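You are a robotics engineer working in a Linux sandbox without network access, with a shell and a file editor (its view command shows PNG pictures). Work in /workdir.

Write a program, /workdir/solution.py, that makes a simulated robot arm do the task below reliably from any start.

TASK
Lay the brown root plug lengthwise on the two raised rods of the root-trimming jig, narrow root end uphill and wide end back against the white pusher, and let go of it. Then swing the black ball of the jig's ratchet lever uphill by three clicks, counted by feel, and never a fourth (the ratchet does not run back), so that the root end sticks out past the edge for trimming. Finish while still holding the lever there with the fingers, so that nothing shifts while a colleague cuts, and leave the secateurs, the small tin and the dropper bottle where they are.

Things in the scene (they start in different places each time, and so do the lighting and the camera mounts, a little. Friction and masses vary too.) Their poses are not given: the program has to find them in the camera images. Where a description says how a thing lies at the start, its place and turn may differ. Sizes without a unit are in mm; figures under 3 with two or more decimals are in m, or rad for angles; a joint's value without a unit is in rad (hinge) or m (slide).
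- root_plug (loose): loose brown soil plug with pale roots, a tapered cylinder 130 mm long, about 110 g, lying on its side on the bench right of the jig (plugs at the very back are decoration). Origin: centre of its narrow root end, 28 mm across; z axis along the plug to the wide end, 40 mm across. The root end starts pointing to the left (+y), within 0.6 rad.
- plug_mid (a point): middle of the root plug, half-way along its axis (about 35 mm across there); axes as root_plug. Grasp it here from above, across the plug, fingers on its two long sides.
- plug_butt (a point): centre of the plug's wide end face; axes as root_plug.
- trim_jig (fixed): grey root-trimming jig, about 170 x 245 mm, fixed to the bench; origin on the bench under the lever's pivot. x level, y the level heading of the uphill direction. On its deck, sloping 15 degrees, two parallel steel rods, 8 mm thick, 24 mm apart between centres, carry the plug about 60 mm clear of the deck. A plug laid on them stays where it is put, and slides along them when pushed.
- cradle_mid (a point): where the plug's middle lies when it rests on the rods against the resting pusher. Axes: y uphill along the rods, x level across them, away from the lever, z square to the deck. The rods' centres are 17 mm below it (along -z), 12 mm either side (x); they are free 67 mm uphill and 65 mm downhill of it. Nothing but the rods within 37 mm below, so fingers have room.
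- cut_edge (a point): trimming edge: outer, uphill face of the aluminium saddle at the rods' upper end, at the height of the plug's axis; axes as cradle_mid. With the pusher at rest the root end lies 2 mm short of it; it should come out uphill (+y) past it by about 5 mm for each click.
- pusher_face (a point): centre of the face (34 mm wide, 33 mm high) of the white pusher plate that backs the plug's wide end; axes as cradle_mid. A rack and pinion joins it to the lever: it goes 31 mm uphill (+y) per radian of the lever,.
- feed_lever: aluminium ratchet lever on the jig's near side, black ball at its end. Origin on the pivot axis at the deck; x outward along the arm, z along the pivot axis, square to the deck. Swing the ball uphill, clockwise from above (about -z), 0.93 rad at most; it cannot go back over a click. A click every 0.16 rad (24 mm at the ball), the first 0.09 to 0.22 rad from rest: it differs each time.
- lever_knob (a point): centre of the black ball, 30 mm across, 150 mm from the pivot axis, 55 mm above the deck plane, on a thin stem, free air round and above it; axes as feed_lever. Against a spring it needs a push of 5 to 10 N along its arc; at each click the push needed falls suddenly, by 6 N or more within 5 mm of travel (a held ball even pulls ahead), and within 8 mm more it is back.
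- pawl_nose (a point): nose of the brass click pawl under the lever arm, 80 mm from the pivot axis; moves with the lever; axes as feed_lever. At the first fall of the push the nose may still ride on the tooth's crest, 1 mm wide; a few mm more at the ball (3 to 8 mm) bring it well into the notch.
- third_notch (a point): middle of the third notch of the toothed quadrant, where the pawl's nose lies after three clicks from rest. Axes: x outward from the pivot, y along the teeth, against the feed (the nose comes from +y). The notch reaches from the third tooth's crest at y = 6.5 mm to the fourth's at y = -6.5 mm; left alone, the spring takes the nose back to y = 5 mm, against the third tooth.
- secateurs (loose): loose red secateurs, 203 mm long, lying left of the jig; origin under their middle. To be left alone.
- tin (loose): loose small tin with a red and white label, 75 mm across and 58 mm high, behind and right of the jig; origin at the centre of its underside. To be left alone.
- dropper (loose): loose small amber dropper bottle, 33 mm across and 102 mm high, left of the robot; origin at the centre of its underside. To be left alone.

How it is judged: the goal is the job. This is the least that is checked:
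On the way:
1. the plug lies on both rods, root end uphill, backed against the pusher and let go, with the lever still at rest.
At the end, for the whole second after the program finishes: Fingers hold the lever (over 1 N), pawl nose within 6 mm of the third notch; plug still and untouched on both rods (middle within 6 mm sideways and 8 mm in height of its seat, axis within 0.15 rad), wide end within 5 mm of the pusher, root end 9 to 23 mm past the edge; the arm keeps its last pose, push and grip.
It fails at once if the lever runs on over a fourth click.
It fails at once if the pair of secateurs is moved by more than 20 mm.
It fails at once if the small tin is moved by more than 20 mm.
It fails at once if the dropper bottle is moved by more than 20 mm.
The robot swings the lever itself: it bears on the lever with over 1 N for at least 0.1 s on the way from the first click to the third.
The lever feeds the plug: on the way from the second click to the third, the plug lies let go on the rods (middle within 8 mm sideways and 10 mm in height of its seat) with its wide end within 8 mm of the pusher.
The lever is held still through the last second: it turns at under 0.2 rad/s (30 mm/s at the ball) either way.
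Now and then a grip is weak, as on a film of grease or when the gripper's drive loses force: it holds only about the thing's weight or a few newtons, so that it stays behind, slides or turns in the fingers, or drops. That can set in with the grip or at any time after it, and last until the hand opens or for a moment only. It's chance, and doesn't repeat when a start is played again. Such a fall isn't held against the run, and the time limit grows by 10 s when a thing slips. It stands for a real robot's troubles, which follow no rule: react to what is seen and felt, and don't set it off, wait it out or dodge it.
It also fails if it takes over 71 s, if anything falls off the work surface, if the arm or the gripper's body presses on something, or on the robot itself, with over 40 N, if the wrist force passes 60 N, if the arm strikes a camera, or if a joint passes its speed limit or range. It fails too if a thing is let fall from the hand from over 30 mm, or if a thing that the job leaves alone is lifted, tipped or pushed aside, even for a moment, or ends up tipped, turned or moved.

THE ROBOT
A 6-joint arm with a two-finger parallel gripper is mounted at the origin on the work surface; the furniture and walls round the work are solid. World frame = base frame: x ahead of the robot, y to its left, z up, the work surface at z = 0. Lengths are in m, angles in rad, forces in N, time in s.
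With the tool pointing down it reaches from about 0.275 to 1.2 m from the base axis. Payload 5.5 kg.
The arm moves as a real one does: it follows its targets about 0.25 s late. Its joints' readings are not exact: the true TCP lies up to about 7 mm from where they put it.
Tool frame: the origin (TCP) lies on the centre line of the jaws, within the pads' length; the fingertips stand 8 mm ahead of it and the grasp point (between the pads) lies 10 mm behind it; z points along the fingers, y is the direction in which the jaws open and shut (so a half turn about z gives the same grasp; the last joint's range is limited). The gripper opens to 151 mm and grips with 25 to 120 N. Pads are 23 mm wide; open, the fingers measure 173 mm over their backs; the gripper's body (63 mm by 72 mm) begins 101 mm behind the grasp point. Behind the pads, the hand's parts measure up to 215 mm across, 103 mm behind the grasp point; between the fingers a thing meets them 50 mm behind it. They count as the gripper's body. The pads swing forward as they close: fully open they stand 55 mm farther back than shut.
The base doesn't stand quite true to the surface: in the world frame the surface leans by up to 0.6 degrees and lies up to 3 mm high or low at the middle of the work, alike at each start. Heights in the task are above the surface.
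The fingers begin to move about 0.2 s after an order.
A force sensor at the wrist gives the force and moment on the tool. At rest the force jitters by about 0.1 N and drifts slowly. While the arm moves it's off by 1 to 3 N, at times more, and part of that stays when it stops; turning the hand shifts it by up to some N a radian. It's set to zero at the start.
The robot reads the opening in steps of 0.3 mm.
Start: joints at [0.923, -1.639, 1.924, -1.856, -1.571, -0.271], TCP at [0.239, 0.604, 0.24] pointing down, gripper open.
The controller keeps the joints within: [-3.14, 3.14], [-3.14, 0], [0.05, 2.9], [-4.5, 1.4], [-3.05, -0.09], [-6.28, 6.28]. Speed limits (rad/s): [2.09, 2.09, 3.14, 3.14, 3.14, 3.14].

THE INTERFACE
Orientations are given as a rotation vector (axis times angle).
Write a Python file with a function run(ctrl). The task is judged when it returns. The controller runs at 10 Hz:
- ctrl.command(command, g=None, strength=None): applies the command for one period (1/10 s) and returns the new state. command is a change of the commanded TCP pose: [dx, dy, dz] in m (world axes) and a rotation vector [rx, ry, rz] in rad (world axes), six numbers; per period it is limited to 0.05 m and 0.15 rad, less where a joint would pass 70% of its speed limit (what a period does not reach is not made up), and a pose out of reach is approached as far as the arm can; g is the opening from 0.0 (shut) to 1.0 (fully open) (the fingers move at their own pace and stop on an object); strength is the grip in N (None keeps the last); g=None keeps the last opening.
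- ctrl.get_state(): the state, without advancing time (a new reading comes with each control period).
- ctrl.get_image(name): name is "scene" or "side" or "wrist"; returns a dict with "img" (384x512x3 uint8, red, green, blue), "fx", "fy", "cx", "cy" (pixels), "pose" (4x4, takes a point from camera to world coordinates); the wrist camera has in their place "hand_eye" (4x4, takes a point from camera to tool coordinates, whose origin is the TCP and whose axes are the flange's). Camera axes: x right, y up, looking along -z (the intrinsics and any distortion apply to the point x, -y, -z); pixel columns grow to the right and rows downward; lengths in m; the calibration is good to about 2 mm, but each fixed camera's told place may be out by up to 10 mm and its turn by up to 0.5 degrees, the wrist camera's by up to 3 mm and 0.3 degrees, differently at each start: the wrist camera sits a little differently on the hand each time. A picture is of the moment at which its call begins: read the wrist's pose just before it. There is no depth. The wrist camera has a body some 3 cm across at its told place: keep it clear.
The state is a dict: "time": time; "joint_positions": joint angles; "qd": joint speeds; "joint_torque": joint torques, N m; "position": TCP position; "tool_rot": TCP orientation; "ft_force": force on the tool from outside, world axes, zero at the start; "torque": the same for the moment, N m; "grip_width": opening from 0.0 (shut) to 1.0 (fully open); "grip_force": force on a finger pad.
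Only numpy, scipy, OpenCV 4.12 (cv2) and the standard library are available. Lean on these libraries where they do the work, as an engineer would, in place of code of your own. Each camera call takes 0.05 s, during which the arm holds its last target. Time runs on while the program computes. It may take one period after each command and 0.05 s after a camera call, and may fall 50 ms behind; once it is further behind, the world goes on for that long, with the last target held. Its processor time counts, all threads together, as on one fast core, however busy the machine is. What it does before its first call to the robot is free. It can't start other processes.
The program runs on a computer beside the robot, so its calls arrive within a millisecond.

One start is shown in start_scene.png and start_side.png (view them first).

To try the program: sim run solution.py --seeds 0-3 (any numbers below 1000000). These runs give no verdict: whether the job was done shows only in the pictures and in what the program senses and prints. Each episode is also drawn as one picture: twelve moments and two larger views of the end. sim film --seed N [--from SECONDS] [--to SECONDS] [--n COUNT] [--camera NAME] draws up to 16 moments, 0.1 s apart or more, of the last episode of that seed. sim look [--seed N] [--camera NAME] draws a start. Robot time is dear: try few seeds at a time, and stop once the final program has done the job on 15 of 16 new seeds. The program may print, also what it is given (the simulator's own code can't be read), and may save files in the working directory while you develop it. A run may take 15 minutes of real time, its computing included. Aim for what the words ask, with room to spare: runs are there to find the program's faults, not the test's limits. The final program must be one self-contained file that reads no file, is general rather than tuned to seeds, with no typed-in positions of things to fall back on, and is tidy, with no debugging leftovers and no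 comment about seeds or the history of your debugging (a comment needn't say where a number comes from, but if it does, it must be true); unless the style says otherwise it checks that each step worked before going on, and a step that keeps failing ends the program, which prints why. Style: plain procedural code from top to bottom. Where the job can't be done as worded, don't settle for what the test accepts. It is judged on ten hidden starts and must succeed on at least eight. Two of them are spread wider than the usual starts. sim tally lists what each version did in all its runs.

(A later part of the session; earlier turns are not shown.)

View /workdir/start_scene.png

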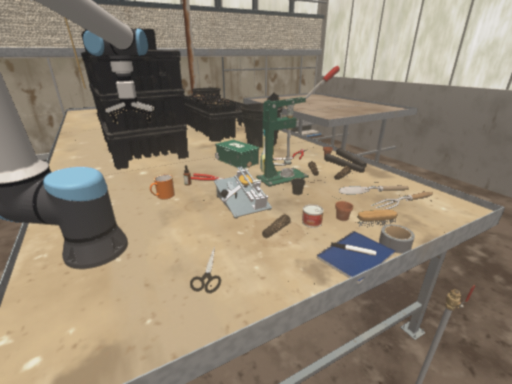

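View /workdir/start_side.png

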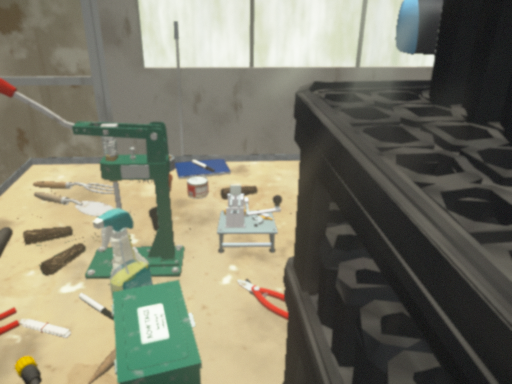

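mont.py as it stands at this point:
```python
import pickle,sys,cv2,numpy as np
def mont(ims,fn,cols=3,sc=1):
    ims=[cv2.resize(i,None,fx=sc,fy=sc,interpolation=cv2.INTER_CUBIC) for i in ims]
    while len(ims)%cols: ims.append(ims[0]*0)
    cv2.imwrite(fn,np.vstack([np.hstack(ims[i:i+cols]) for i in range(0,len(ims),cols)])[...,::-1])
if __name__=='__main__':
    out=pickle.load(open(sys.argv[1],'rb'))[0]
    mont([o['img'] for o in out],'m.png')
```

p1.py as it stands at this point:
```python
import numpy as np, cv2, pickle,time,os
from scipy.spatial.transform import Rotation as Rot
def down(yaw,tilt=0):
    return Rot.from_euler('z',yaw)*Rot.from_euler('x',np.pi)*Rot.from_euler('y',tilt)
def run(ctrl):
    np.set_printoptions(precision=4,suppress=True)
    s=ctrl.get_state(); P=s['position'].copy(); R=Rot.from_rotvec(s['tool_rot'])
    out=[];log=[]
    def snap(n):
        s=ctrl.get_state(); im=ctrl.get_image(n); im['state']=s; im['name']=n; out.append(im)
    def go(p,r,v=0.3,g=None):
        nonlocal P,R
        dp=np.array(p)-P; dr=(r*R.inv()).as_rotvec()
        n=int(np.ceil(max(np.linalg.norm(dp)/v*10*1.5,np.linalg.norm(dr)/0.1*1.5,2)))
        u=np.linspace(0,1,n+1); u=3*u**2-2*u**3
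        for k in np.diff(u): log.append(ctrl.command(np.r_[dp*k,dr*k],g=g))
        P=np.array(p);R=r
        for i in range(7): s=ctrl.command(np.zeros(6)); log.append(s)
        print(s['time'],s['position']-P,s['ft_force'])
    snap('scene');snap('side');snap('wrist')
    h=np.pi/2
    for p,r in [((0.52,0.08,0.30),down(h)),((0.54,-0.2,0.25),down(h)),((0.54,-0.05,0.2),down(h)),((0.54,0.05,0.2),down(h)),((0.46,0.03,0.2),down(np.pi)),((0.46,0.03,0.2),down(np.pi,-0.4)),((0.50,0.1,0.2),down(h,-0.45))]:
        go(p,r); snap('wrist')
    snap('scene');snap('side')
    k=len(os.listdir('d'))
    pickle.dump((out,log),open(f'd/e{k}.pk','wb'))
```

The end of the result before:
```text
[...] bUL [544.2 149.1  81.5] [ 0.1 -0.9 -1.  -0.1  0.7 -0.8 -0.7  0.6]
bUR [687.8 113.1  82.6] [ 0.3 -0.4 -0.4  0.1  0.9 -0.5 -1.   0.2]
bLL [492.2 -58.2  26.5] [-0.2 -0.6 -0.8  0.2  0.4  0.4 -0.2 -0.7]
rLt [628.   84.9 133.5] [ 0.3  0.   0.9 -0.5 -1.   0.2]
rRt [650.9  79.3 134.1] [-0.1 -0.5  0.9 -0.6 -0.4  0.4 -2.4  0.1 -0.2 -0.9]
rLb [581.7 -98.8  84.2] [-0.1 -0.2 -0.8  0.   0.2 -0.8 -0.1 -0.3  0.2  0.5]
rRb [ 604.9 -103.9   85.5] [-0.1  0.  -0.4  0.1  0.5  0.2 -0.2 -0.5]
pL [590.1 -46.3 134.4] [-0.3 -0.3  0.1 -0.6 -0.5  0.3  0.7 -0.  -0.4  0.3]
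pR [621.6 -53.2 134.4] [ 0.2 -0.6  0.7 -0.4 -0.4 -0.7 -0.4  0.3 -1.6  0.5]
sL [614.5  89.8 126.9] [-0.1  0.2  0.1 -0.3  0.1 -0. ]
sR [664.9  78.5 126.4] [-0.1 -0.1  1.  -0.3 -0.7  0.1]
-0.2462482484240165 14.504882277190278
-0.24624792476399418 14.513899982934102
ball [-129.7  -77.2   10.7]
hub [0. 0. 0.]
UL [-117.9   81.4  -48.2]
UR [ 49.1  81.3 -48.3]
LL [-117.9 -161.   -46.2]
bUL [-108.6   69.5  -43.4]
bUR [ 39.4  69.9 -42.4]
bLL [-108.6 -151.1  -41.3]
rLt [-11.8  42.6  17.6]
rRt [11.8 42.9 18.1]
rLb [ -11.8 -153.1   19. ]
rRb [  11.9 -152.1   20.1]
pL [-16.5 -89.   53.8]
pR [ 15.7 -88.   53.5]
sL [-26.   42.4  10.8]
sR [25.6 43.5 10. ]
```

```bash
cd /workdir; rm pics/look*; for s in 1 2 3 4 5 6 7 8 9 10 11 12; do f=$(sim look --seed $s --camera scene | awk '{print $2}'); cp $f d/look_$s.png; done; python3 -c "
import cv2
from mont import mont
mont([cv2.imread(f'd/look_{s}.png')[150:290,170:370,::-1] for s in range(1,13)],'m.png',3,2.6)"
```

View /workdir/m.png

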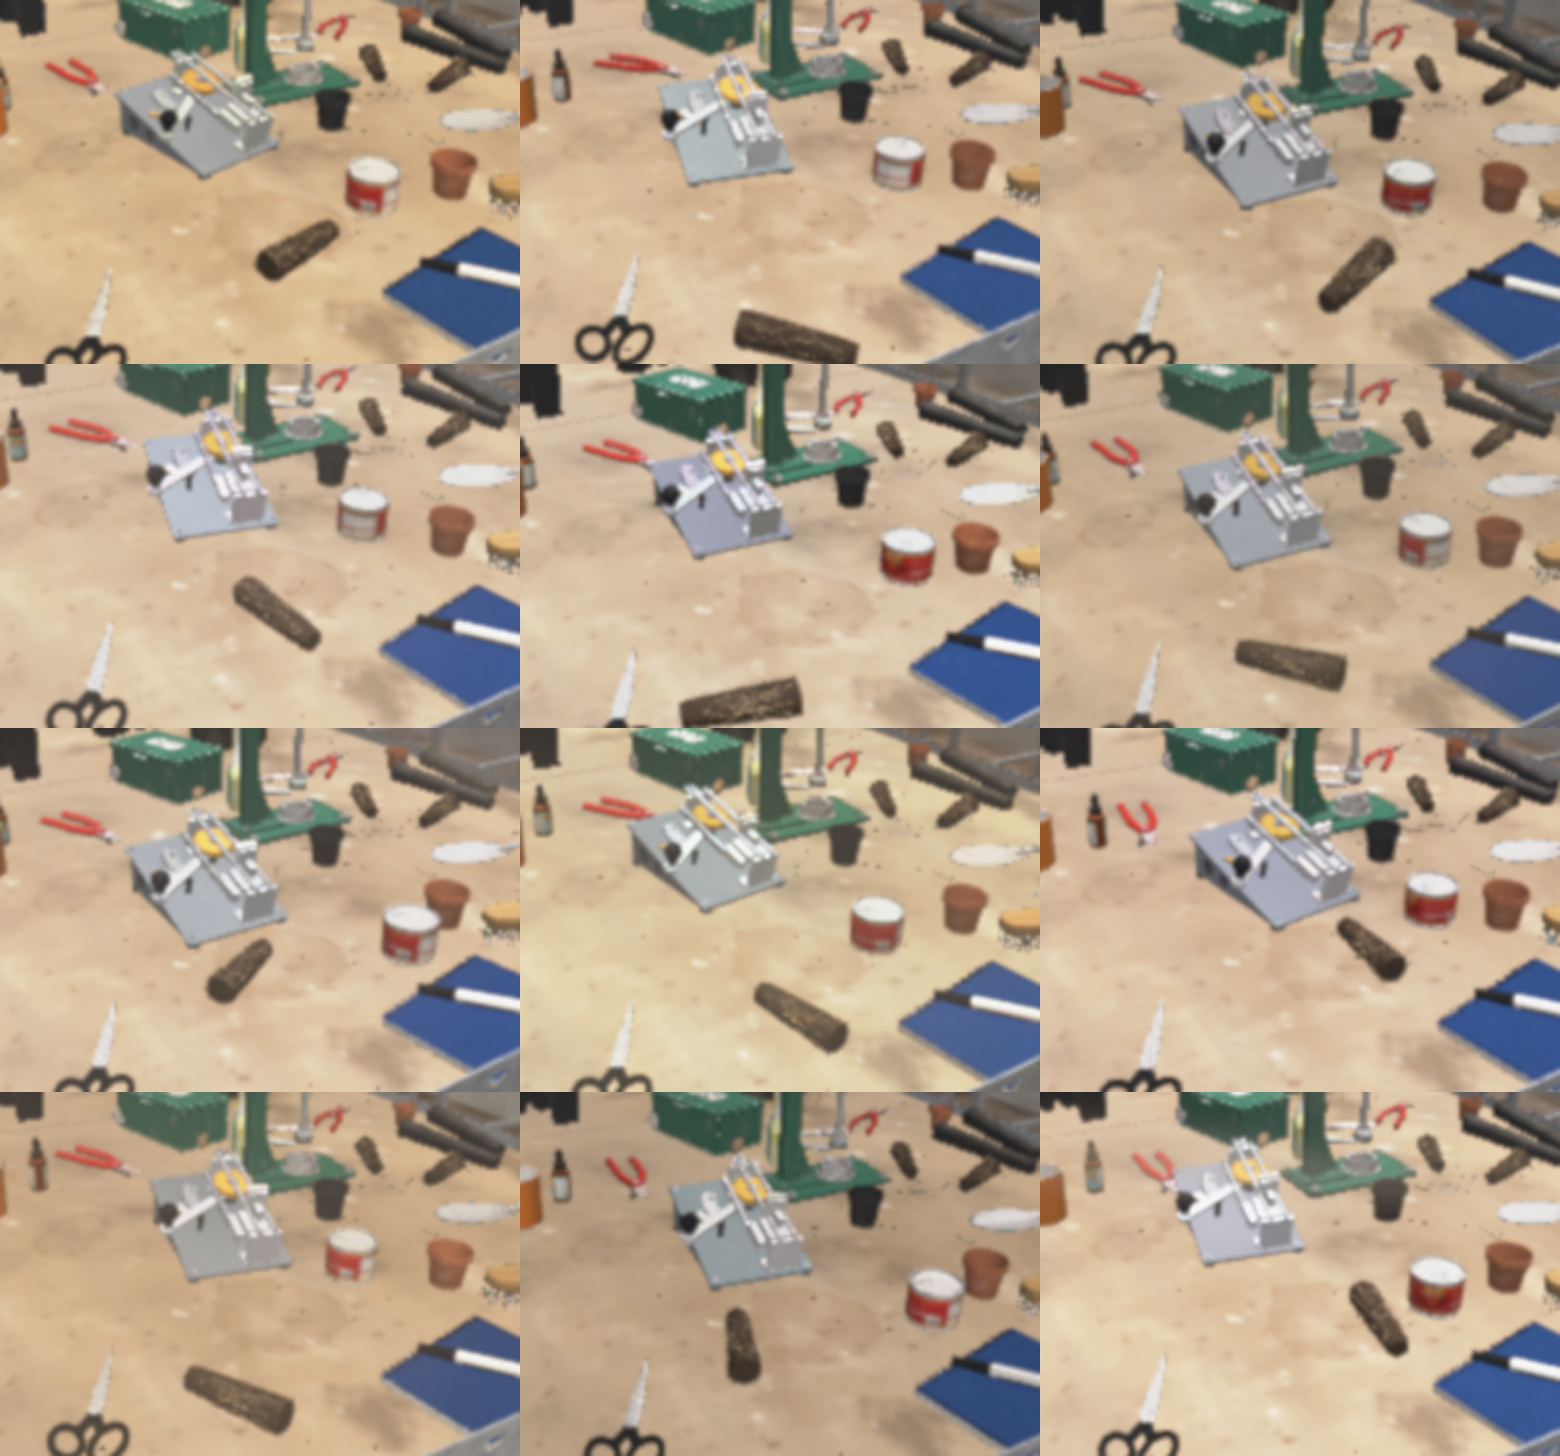

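```bash
cd /workdir; python3 - <<'E'
s=open('p1.py').read()
a=s.index("    for p,r in [");b=s.index("        go(p,r)")
s=s[:a]+"    for p,r in [((0.55,0.12,0.30),down(h)),((0.55,-0.04,0.26),down(h)),((0.53,-0.2,0.32),down(h))]:\n"+s[b:]
s=s.replace("    snap('scene');snap('side')\n","").replace("snap('scene');snap('side');snap('wrist')","snap('scene')").replace("v=0.3","v=0.45").replace("range(7)","range(5)").replace("len(os.listdir('d'))","len([f for f in os.listdir('d') if f[0]=='e'])")
open('p2.py','w').write(s)
E
for s in 5 8 9 11; do sim run p2.py --seeds $s; done; python3 -c "
import pickle
from mont import mont
mont([o['img'] for k in range(1,5) for o in pickle.load(open(f'd/e{k}.pk','rb'))[0][1:]],'m.png',3)"
```

View /workdir/m.png

```text
seed 5: ran (6.2 s)
  peaks (forces smoothed over 0.04 s; joint_speed as a share of its limit): {'wrist_N': 2.1, 'joint_speed': 0.39}
  printed:
    2.55 [-0.0004  0.0007 -0.0001] [ 0.0402 -0.2629  0.328 ]
    3.7 [0.0001 0.0017 0.0004] [ 0.3384 -0.1499 -0.0474]
    4.85 [ 0.0004  0.0017 -0.0007] [-0.2383  0.0359 -0.21  ]
seed 5 drawn, picture: /workdir/pics/film_3_5.png
1 run
seed 8: ran (6.2 s)
  peaks (forces smoothed over 0.04 s; joint_speed as a share of its limit): {'wrist_N': 2.1, 'joint_speed': 0.39}
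  printed:
    2.55 [-0.0004  0.0007 -0.0001] [0.2408 0.1773 0.0017]
    3.7 [0.0001 0.0017 0.0004] [ 0.6676  0.0519 -0.0674]
    4.85 [ 0.0004  0.0017 -0.0007] [0.5876 0.5819 0.2464]
seed 8 drawn, picture: /workdir/pics/film_4_8.png
1 run
seed 9: ran (6.2 s)
  peaks (forces smoothed over 0.04 s; joint_speed as a share of its limit): {'wrist_N': 2.1, 'joint_speed': 0.39}
  printed:
    2.55 [-0.0004  0.0008 -0.0001] [-0.4437  0.5171 -0.4503]
    3.7 [0.0001 0.0017 0.0004] [-0.2887 -0.6188 -0.3398]
    4.85 [ 0.0004  0.0017 -0.0006] [-0.0663  0.0305 -0.4472]
seed 9 drawn, picture: /workdir/pics/film_5_9.png
1 run
seed 11: ran (6.2 s)
  peaks (forces smoothed over 0.04 s; joint_speed as a share of its limit): {'wrist_N': 2.1, 'joint_speed': 0.39}
  printed:
    2.55 [-0.0004  0.0007 -0.0001] [ 0.1801 -0.2133  0.5522]
    3.7 [0.0001 0.0017 0.0004] [-0.3285  0.0574  0.3379]
    4.85 [ 0.0004  0.0017 -0.0007] [0.4127 0.0134 0.3227]
seed 11 drawn, picture: /workdir/pics/film_6_11.png
1 run
```

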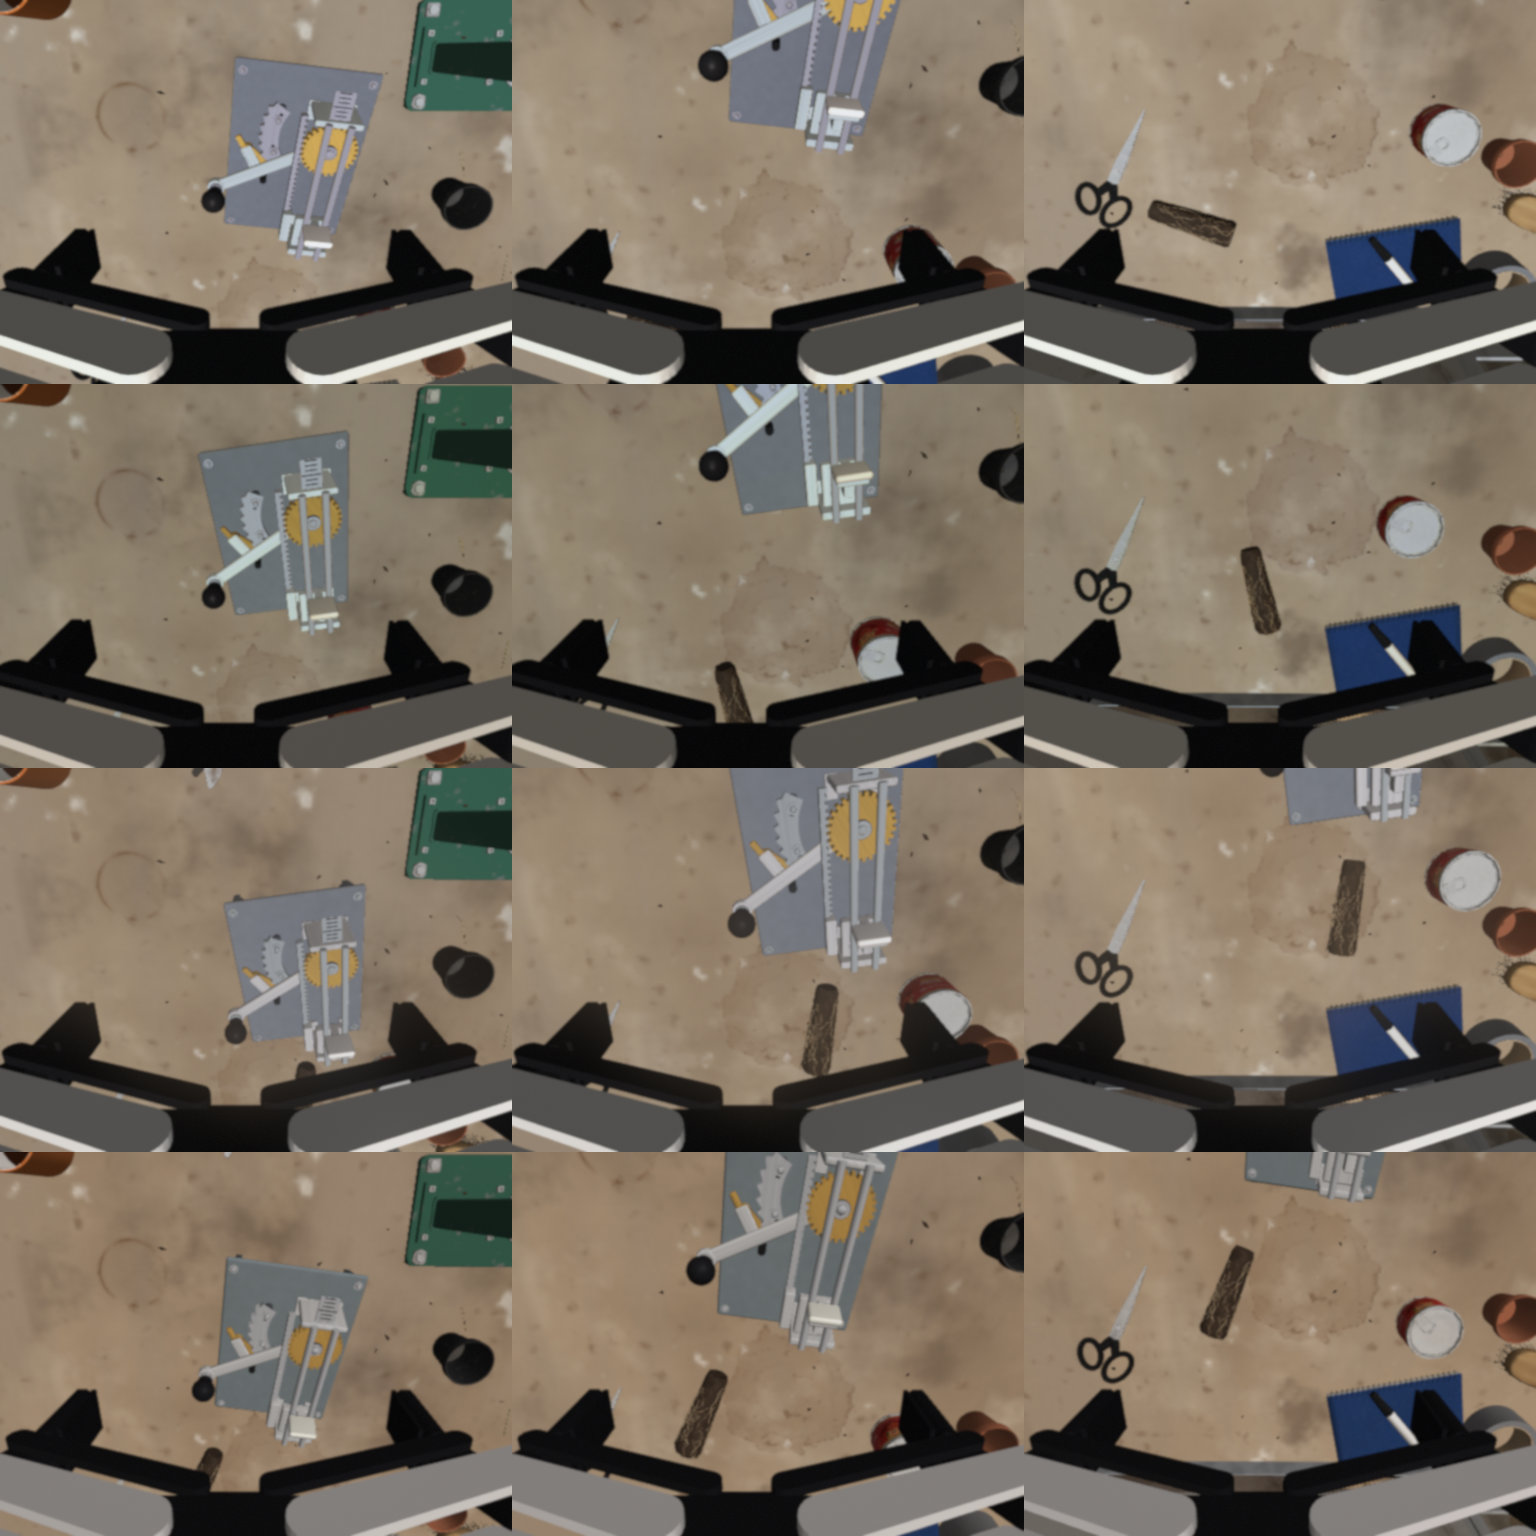

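```bash
cd /workdir; cat > part_vision.py <<'E'
"""Lay the root plug on the trimming jig, then feed it by three clicks of the ratchet lever."""
import cv2
import numpy as np
from scipy.ndimage import map_coordinates
from scipy.optimize import least_squares
from scipy.spatial.transform import Rotation as Rot

cv2.setNumThreads(1)
EX, EY, EZ = np.eye(3)

# The plug. Its pose is (x, y, z, heading, pitch): its middle, and the way its root end points.
PLUG_HALF, ROOT_RADIUS, BUTT_RADIUS, MID_RADIUS = 0.065, 0.014, 0.020, 0.017
BENCH_PITCH = -0.046      # the taper dips the root end of a plug that lies on the bench
ROD_PITCH = -0.057        # and likewise against the rods

# The jig, in the deck frame: origin on the pivot at the deck, y uphill, z square to the deck.
# Its pose is (x, y, z, heading, slope, roll, lever angle).
SLOPE = np.radians(15)
PIVOT_HEIGHT = 0.062
DECK_LEFT, DECK_RIGHT, DECK_LOW, DECK_HIGH, DECK_RIM = -0.118, 0.049, -0.161, 0.081, -0.0025
PINION, PINION_RADIUS = np.array([0, 0, 0.042]), 0.033
SEAT = np.array([0, -0.024, 0.080])
LEVER_LENGTH, BALL_HEIGHT, BALL_RADIUS = 0.150, 0.055, 0.015
LEVER_REST = -0.53        # lever angles count uphill from the deck's -x axis


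# ---------------------------------------------------------------- geometry

def unit(v):
    return v / np.linalg.norm(v, axis=-1, keepdims=True)


def deck_axes(jig):
    return Rot.from_euler("ZXY", jig[3:6]).as_matrix()


def from_deck(jig, points):
    return jig[:3] + points @ deck_axes(jig).T


def ball_at(jig, angle):
    return from_deck(jig, np.array([-LEVER_LENGTH * np.cos(angle), LEVER_LENGTH * np.sin(angle), BALL_HEIGHT]))


def plug_axis(plug):
    heading, pitch = plug[3:5]
    return np.array([np.cos(heading) * np.cos(pitch), np.sin(heading) * np.cos(pitch), np.sin(pitch)])


def plug_pose(middle, axis):
    return np.r_[middle, np.arctan2(axis[1], axis[0]), np.arcsin(axis[2])]


def project(view, points):
    c = (points - view["eye"]) @ view["axes"]
    return np.stack([view["cx"] - view["fx"] * c[..., 0] / c[..., 2],
                     view["cy"] + view["fy"] * c[..., 1] / c[..., 2]], axis=-1)


def back_project(view, pixel, height):
    ray = view["axes"] @ [(pixel[0] - view["cx"]) / view["fx"], (view["cy"] - pixel[1]) / view["fy"], -1]
    return view["eye"] + ray * (height - view["eye"][2]) / ray[2]


# ---------------------------------------------------------------- vision

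def make_view(shot, state, bench_colour=None):
    """A wrist picture with its camera pose, its colours taken relative to the bench's."""
    tool = Rot.from_rotvec(state["tool_rot"]).as_matrix()
    img = cv2.GaussianBlur(shot["img"].astype(np.float32), (0, 0), 0.7) + 4
    if bench_colour is None:
        bench_colour = np.median(img[:220:4, ::4].reshape(-1, 3), axis=0)
    red, green, blue = cv2.split(img / bench_colour)
    light = (red + green + blue) / 3
    view = {key: shot[key] for key in ("fx", "fy", "cx", "cy")}
    view.update(eye=state["position"] + tool @ shot["hand_eye"][:3, 3], axes=tool @ shot["hand_eye"][:3, :3],
                bench_colour=bench_colour, light=light, warm=np.log(red / blue), ruddy=np.log(red / green),
                rootless=cv2.morphologyEx(light, cv2.MORPH_OPEN, disc(2)))
    return view


def disc(radius):
    return cv2.getStructuringElement(cv2.MORPH_ELLIPSE, (2 * radius + 1, 2 * radius + 1))


def round_blobs(view, mask, radius, height):
    """Centres of the round patches in the mask that have about the given radius at that height."""
    centres = []
    for contour in cv2.findContours(mask, cv2.RETR_EXTERNAL, cv2.CHAIN_APPROX_SIMPLE)[0]:
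        pixel, size = cv2.minEnclosingCircle(contour)
        centre = back_project(view, pixel, height)
        expected = radius * view["fx"] / np.dot(view["eye"] - centre, view["axes"][:, 2])
        if 0.7 < size / expected < 1.4 and cv2.contourArea(cv2.convexHull(contour)) > 0.55 * np.pi * size ** 2:
            centres.append(centre)
    return centres


def find_edges(view, channel, points, outward, reach):
    """Along each outward normal, the pixel within reach at which the channel rises fastest."""
    pixels = project(view, points)
    normals = unit(project(view, points + 1e-3 * outward) - pixels)
    steps = np.arange(-reach - 1, reach + 1.01, 0.25)
    line = pixels[:, None] + steps[:, None] * normals[:, None]
    profile = map_coordinates(view[channel], [line[..., 1], line[..., 0]], order=1, cval=np.nan)
    rise = np.nan_to_num(profile[:, 8:] - profile[:, :-8])
    best = np.argmax(rise, axis=1)
    found = (rise.max(axis=1) > 0.07) & (best > 0) & (best < rise.shape[1] - 1)
    return pixels + steps[4 + best, None] * normals, normals, found


def fit_outline(views, outline, start, spread, reaches):
    """Fit a pose so that its outline lies on the edges seen; spread is how far it may be from start.

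    Returns the pose and the share of the outline that has an edge close by."""
    pose = np.array(start, float)
    for reach in reaches:
        edges = [[find_edges(view, *part, reach) for part in outline(pose, view)] for view in views]

        def misses(trial):
            return np.concatenate([np.sum((project(view, part[1]) - pixels) * normals, axis=1) * found
                                   for view, parts in zip(views, edges)
                                   for part, (pixels, normals, found) in zip(outline(trial, view), parts)])

        pose = least_squares(lambda trial: np.r_[misses(trial), (trial - start) / spread], pose,
                             x_scale=spread, loss="cauchy", f_scale=reach / 4, max_nfev=5).x
    found = np.concatenate([part[2] for parts in edges for part in parts])
    return pose, np.mean(found & (np.abs(misses(pose)) < 1.2))


def jig_outline(jig, view):
    """The deck's rim, which is bluer than the bench, and the ball, which is darker than all else."""
    sides = [((DECK_LEFT, DECK_HIGH), (DECK_RIGHT, DECK_HIGH), EY, 14),
             ((DECK_LEFT, DECK_LOW), (DECK_LEFT, DECK_HIGH), -EX, 18),
             ((DECK_RIGHT, DECK_LOW), (DECK_RIGHT, DECK_HIGH), EX, 14),
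             ((DECK_LEFT, DECK_LOW), (DECK_LEFT / 2, DECK_LOW), -EY, 8)]
    rim = np.vstack([np.linspace((*a, DECK_RIM), (*b, DECK_RIM), n + 2)[1:-1] for a, b, _, n in sides])
    outward = np.vstack([np.tile(normal, (n, 1)) for _, _, normal, n in sides])
    return [("warm", from_deck(jig, rim), outward @ deck_axes(jig).T)] + ball_outline(ball_at(jig, jig[6]), view)


def ball_outline(ball, view):
    ray = unit(ball - view["eye"])
    across = unit(np.cross(ray, view["axes"][:, 1]))
    turn = np.linspace(0, 2 * np.pi, 20, endpoint=False)[:, None]
    outward = np.cos(turn) * across + np.sin(turn) * np.cross(ray, across)
    return [("light", ball + BALL_RADIUS * outward, outward)]


def plug_outline(plug, view):
    axis, ray = plug_axis(plug), unit(plug[:3] - view["eye"])
    side = unit(np.cross(axis, ray))
    up = np.cross(axis, side)
    along = np.linspace(-0.9, 0.9, 14)[:, None]
    centres = plug[:3] + PLUG_HALF * along * axis
    radii = MID_RADIUS + along * (ROOT_RADIUS - MID_RADIUS)
    points = [centres + radii * side, centres - radii * side]
    outward = [np.tile(side, (14, 1)), np.tile(-side, (14, 1))]
    across = np.linspace(-0.6, 0.6, 6)[:, None]
    for sign, radius in ((1, ROOT_RADIUS), (-1, BUTT_RADIUS)):
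        end = plug[:3] + sign * PLUG_HALF * axis
        bulge = up * np.sign(sign * np.dot(axis, view["eye"] - end) * np.dot(up, end - view["eye"]))
        points.append(end + radius * (across * side + np.sqrt(1 - across ** 2) * bulge))
        outward.append(np.tile(sign * axis, (6, 1)))
    return [("rootless", np.vstack(points), np.vstack(outward))]


def spot_jig(view):
    """The jig's rough pose from its brass pinion and black ball, or None."""
    brass = ((view["warm"] > 0.3) & (view["ruddy"] < 0.4 * view["warm"]) & (view["light"] > 0.7)).astype(np.uint8)
    brass = cv2.morphologyEx(cv2.morphologyEx(brass, cv2.MORPH_OPEN, disc(2)), cv2.MORPH_CLOSE, disc(7))
    black = cv2.morphologyEx((view["light"] < 0.55).astype(np.uint8), cv2.MORPH_OPEN, disc(6))
    level = np.array([0, 0, PIVOT_HEIGHT, 0, SLOPE, 0, LEVER_REST])
    pinion, ball = from_deck(level, PINION), ball_at(level, LEVER_REST)
    arm = ball - pinion
    for seen_pinion in round_blobs(view, brass, PINION_RADIUS, pinion[2]):
        for seen_ball in round_blobs(view, black, BALL_RADIUS, ball[2]):
            seen = seen_ball - seen_pinion
            if abs(np.linalg.norm(seen) - np.linalg.norm(arm)) < 0.02:
                jig = level.copy()
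                jig[3] = np.angle(complex(*seen[:2]) / complex(*arm[:2]))
                jig[:3] += seen_ball - ball_at(jig, LEVER_REST)
                return jig
    return None


def spot_plug(view, heights, centre):
    """The best plug-shaped patch of brown round centre, tried at each height, or None."""
    brown = (view["rootless"] < 0.68) & (view["warm"] > -0.3) & (np.abs(view["ruddy"] - 0.05) < 0.25)
    brown[285:] = brown[222:, :112] = brown[222:, 372:] = False      # the open hand
    cell, half = 0.005, 64
    u, v = np.mgrid[-20:21, -20:21][::-1] * cell
    best, best_share = None, 0.55
    for height in heights:
        grid = np.mgrid[-half:half, -half:half][::-1] * cell
        places = np.dstack([centre[0] + grid[0], centre[1] + grid[1], np.full_like(grid[0], height)])
        plan = cv2.remap(brown.astype(np.float32), project(view, places).astype(np.float32), None, cv2.INTER_LINEAR)
        headings = np.linspace(0, np.pi, 24, endpoint=False)
        scores = []
        for heading in headings:
            along = np.abs(u * np.cos(heading) + v * np.sin(heading)) - PLUG_HALF
            beyond = np.maximum(along, np.abs(v * np.cos(heading) - u * np.sin(heading)) - MID_RADIUS)
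            inside, around = beyond < 0, (beyond > 0.003) & (beyond < 0.018)
            scores.append(cv2.filter2D(plan, -1, (inside / inside.sum() - around / around.sum()).astype(np.float32)))
        k, row, col = np.unravel_index(np.argmax(scores), np.shape(scores))
        if scores[k][row, col] < 0.45:
            continue
        for heading in (headings[k], headings[k] - np.pi):
            plug, share = fit_outline([view], plug_outline, np.r_[places[row, col], heading, BENCH_PITCH],
                                      np.array([0.02, 0.02, 0.005, 0.3, 0.05]), (8, 4))
            if share > best_share:
                best, best_share = plug, share
    return best
E
cat > tv.py <<'E'
import pickle,time
from part_vision import *
from mont import mont
np.set_printoptions(precision=4,suppress=True)
ims=[]
def draw(im,v,parts,c):
    for p in parts:
        for q in project(v,p[1]): cv2.circle(im,tuple(int(x) for x in (q+.5)*2*16-8),16,c,-1,cv2.LINE_AA,4)
for k in range(5):
    out=[o for o in pickle.load(open(f'd/e{k}.pk','rb'))[0] if o['name']=='wrist']
    if k==0: out=[out[1],out[3],out[2]]+out[4:]
    vs=[make_view(o,o['state']) for o in out]
    t=time.process_time();j0=spot_jig(vs[0]);print(j0)
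    sp=np.array([.02,.02,.01,.1,.01,.01,.05])
    j,sh=fit_outline(vs[:1],jig_outline,j0,sp,(10,5,3));print(' ',j,sh)
    j,sh=fit_outline(vs[:2],jig_outline,j0,sp,(10,5,3));print(' ',j,sh,time.process_time()-t)
    if k==0: print(' ',*fit_outline([vs[i] for i in (0,1,3,4,5,6)],jig_outline,j0,sp,(10,5,3)))
    t=time.process_time();p=spot_plug(vs[2],[.017],[.55,-.3]);print('plug',p,time.process_time()-t)
    for h in (p,p+[0,0,0,np.pi,0]): print(fit_outline([vs[2]],plug_outline,h,np.array([0.02, 0.02, 0.005, 0.3, 0.05]),(8,4)))
    for i in (0,2):
        im=cv2.resize(out[i]['img'],None,fx=2,fy=2,interpolation=cv2.INTER_CUBIC)
        draw(im,vs[i],jig_outline(j,vs[i])+plug_outline(p,vs[i]),(0,255,0))
        rods=np.array([[s*.012,y,.063] for s in(-1,1) for y in np.linspace(-.089,.043,8)])
        draw(im,vs[i],[(0,from_deck(j,rods))],(255,0,0))
        ims.append(im[60:600,220:800])
mont(ims,'m.png',4)
E
python3 tv.py
```

View /workdir/m.png

```text
[ 0.6295  0.0631  0.062  -0.2057  0.2618  0.     -0.53  ]
  [ 0.6323  0.0583  0.066  -0.2467  0.2537  0.0025 -0.5323] 0.8783783783783784
  [ 0.6326  0.0576  0.064  -0.244   0.2409 -0.0201 -0.5503] 0.7297297297297297 0.09069714200000001
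  [ 0.6327  0.0583  0.0649 -0.2443  0.254  -0.0137 -0.5434] 0.6081081081081081
plug [ 0.5381 -0.1812  0.0172 -1.4856 -0.0462] 0.043359029999999965
(array([ 0.5386, -0.1808,  0.0218, -1.4776, -0.0402]), np.float64(0.95))
(array([ 0.5395, -0.1799,  0.0158,  1.5757, -0.0307]), np.float64(0.675))
[ 0.6417  0.121   0.062  -0.1151  0.2618  0.     -0.53  ]
  [ 0.6413  0.1209  0.0622 -0.1123  0.2587 -0.0015 -0.5326] 0.918918918918919
  [ 0.6411  0.1204  0.0608 -0.1089  0.2451 -0.0282 -0.5505] 0.7567567567567568 0.09556308000000002
plug [ 0.4007 -0.3451  0.0205  2.802  -0.0321] 0.04762071400000001
(array([ 0.401 , -0.3445,  0.0218,  2.8027, -0.029 ]), np.float64(0.825))
(array([ 0.4005, -0.347 ,  0.015 ,  6.0142, -0.0034]), np.float64(0.725))
[ 0.6168  0.1393  0.062   0.1544  0.2618  0.     -0.53  ]
  [ 0.619   0.1378  0.0632  0.1373  0.2534  0.0011 -0.5316] 0.9594594594594594
  [ 0.6183  0.1372  0.0624  0.1425  0.2403 -0.0327 -0.5518] 0.7567567567567568 0.08660502000000014
plug [ 0.5035 -0.3191  0.017   1.7678 -0.0459] 0.042506708999999976
(array([ 0.504 , -0.319 ,  0.0215,  1.767 , -0.0248]), np.float64(0.9))
(array([ 0.5053, -0.3228,  0.0186,  4.9854, -0.0286]), np.float64(0.65))
[ 0.6434  0.0641  0.062   0.1483  0.2618  0.     -0.53  ]
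  [ 0.6446  0.0635  0.0643  0.1342  0.2516 -0.0015 -0.5353] 0.918918918918919
  [ 0.6443  0.0626  0.064   0.136   0.2415 -0.0239 -0.5512] 0.831081081081081 0.09119930600000004
plug [ 0.6297 -0.2204  0.0183 -1.7293 -0.0448] 0.040355476
(array([ 0.6289, -0.2192,  0.0225, -1.7446, -0.0257]), np.float64(0.65))
(array([ 0.6315, -0.2178,  0.0211,  1.4895, -0.0412]), np.float64(0.825))
[ 0.6279  0.0673  0.062  -0.1336  0.2618  0.     -0.53  ]
  [ 0.6286  0.0672  0.0633 -0.1366  0.2546  0.0007 -0.5285] 0.8918918918918919
  [ 0.6279  0.0657  0.0619 -0.1346  0.2386 -0.0363 -0.5555] 0.7972972972972973 0.09359493800000007
plug [ 0.4613 -0.2196  0.017   1.1615 -0.0458] 0.0437667209999999
(array([ 0.4619, -0.2185,  0.0187,  1.1607, -0.0466]), np.float64(0.975))
(array([ 0.4619, -0.2206,  0.0216,  4.3984, -0.0291]), np.float64(0.675))
```

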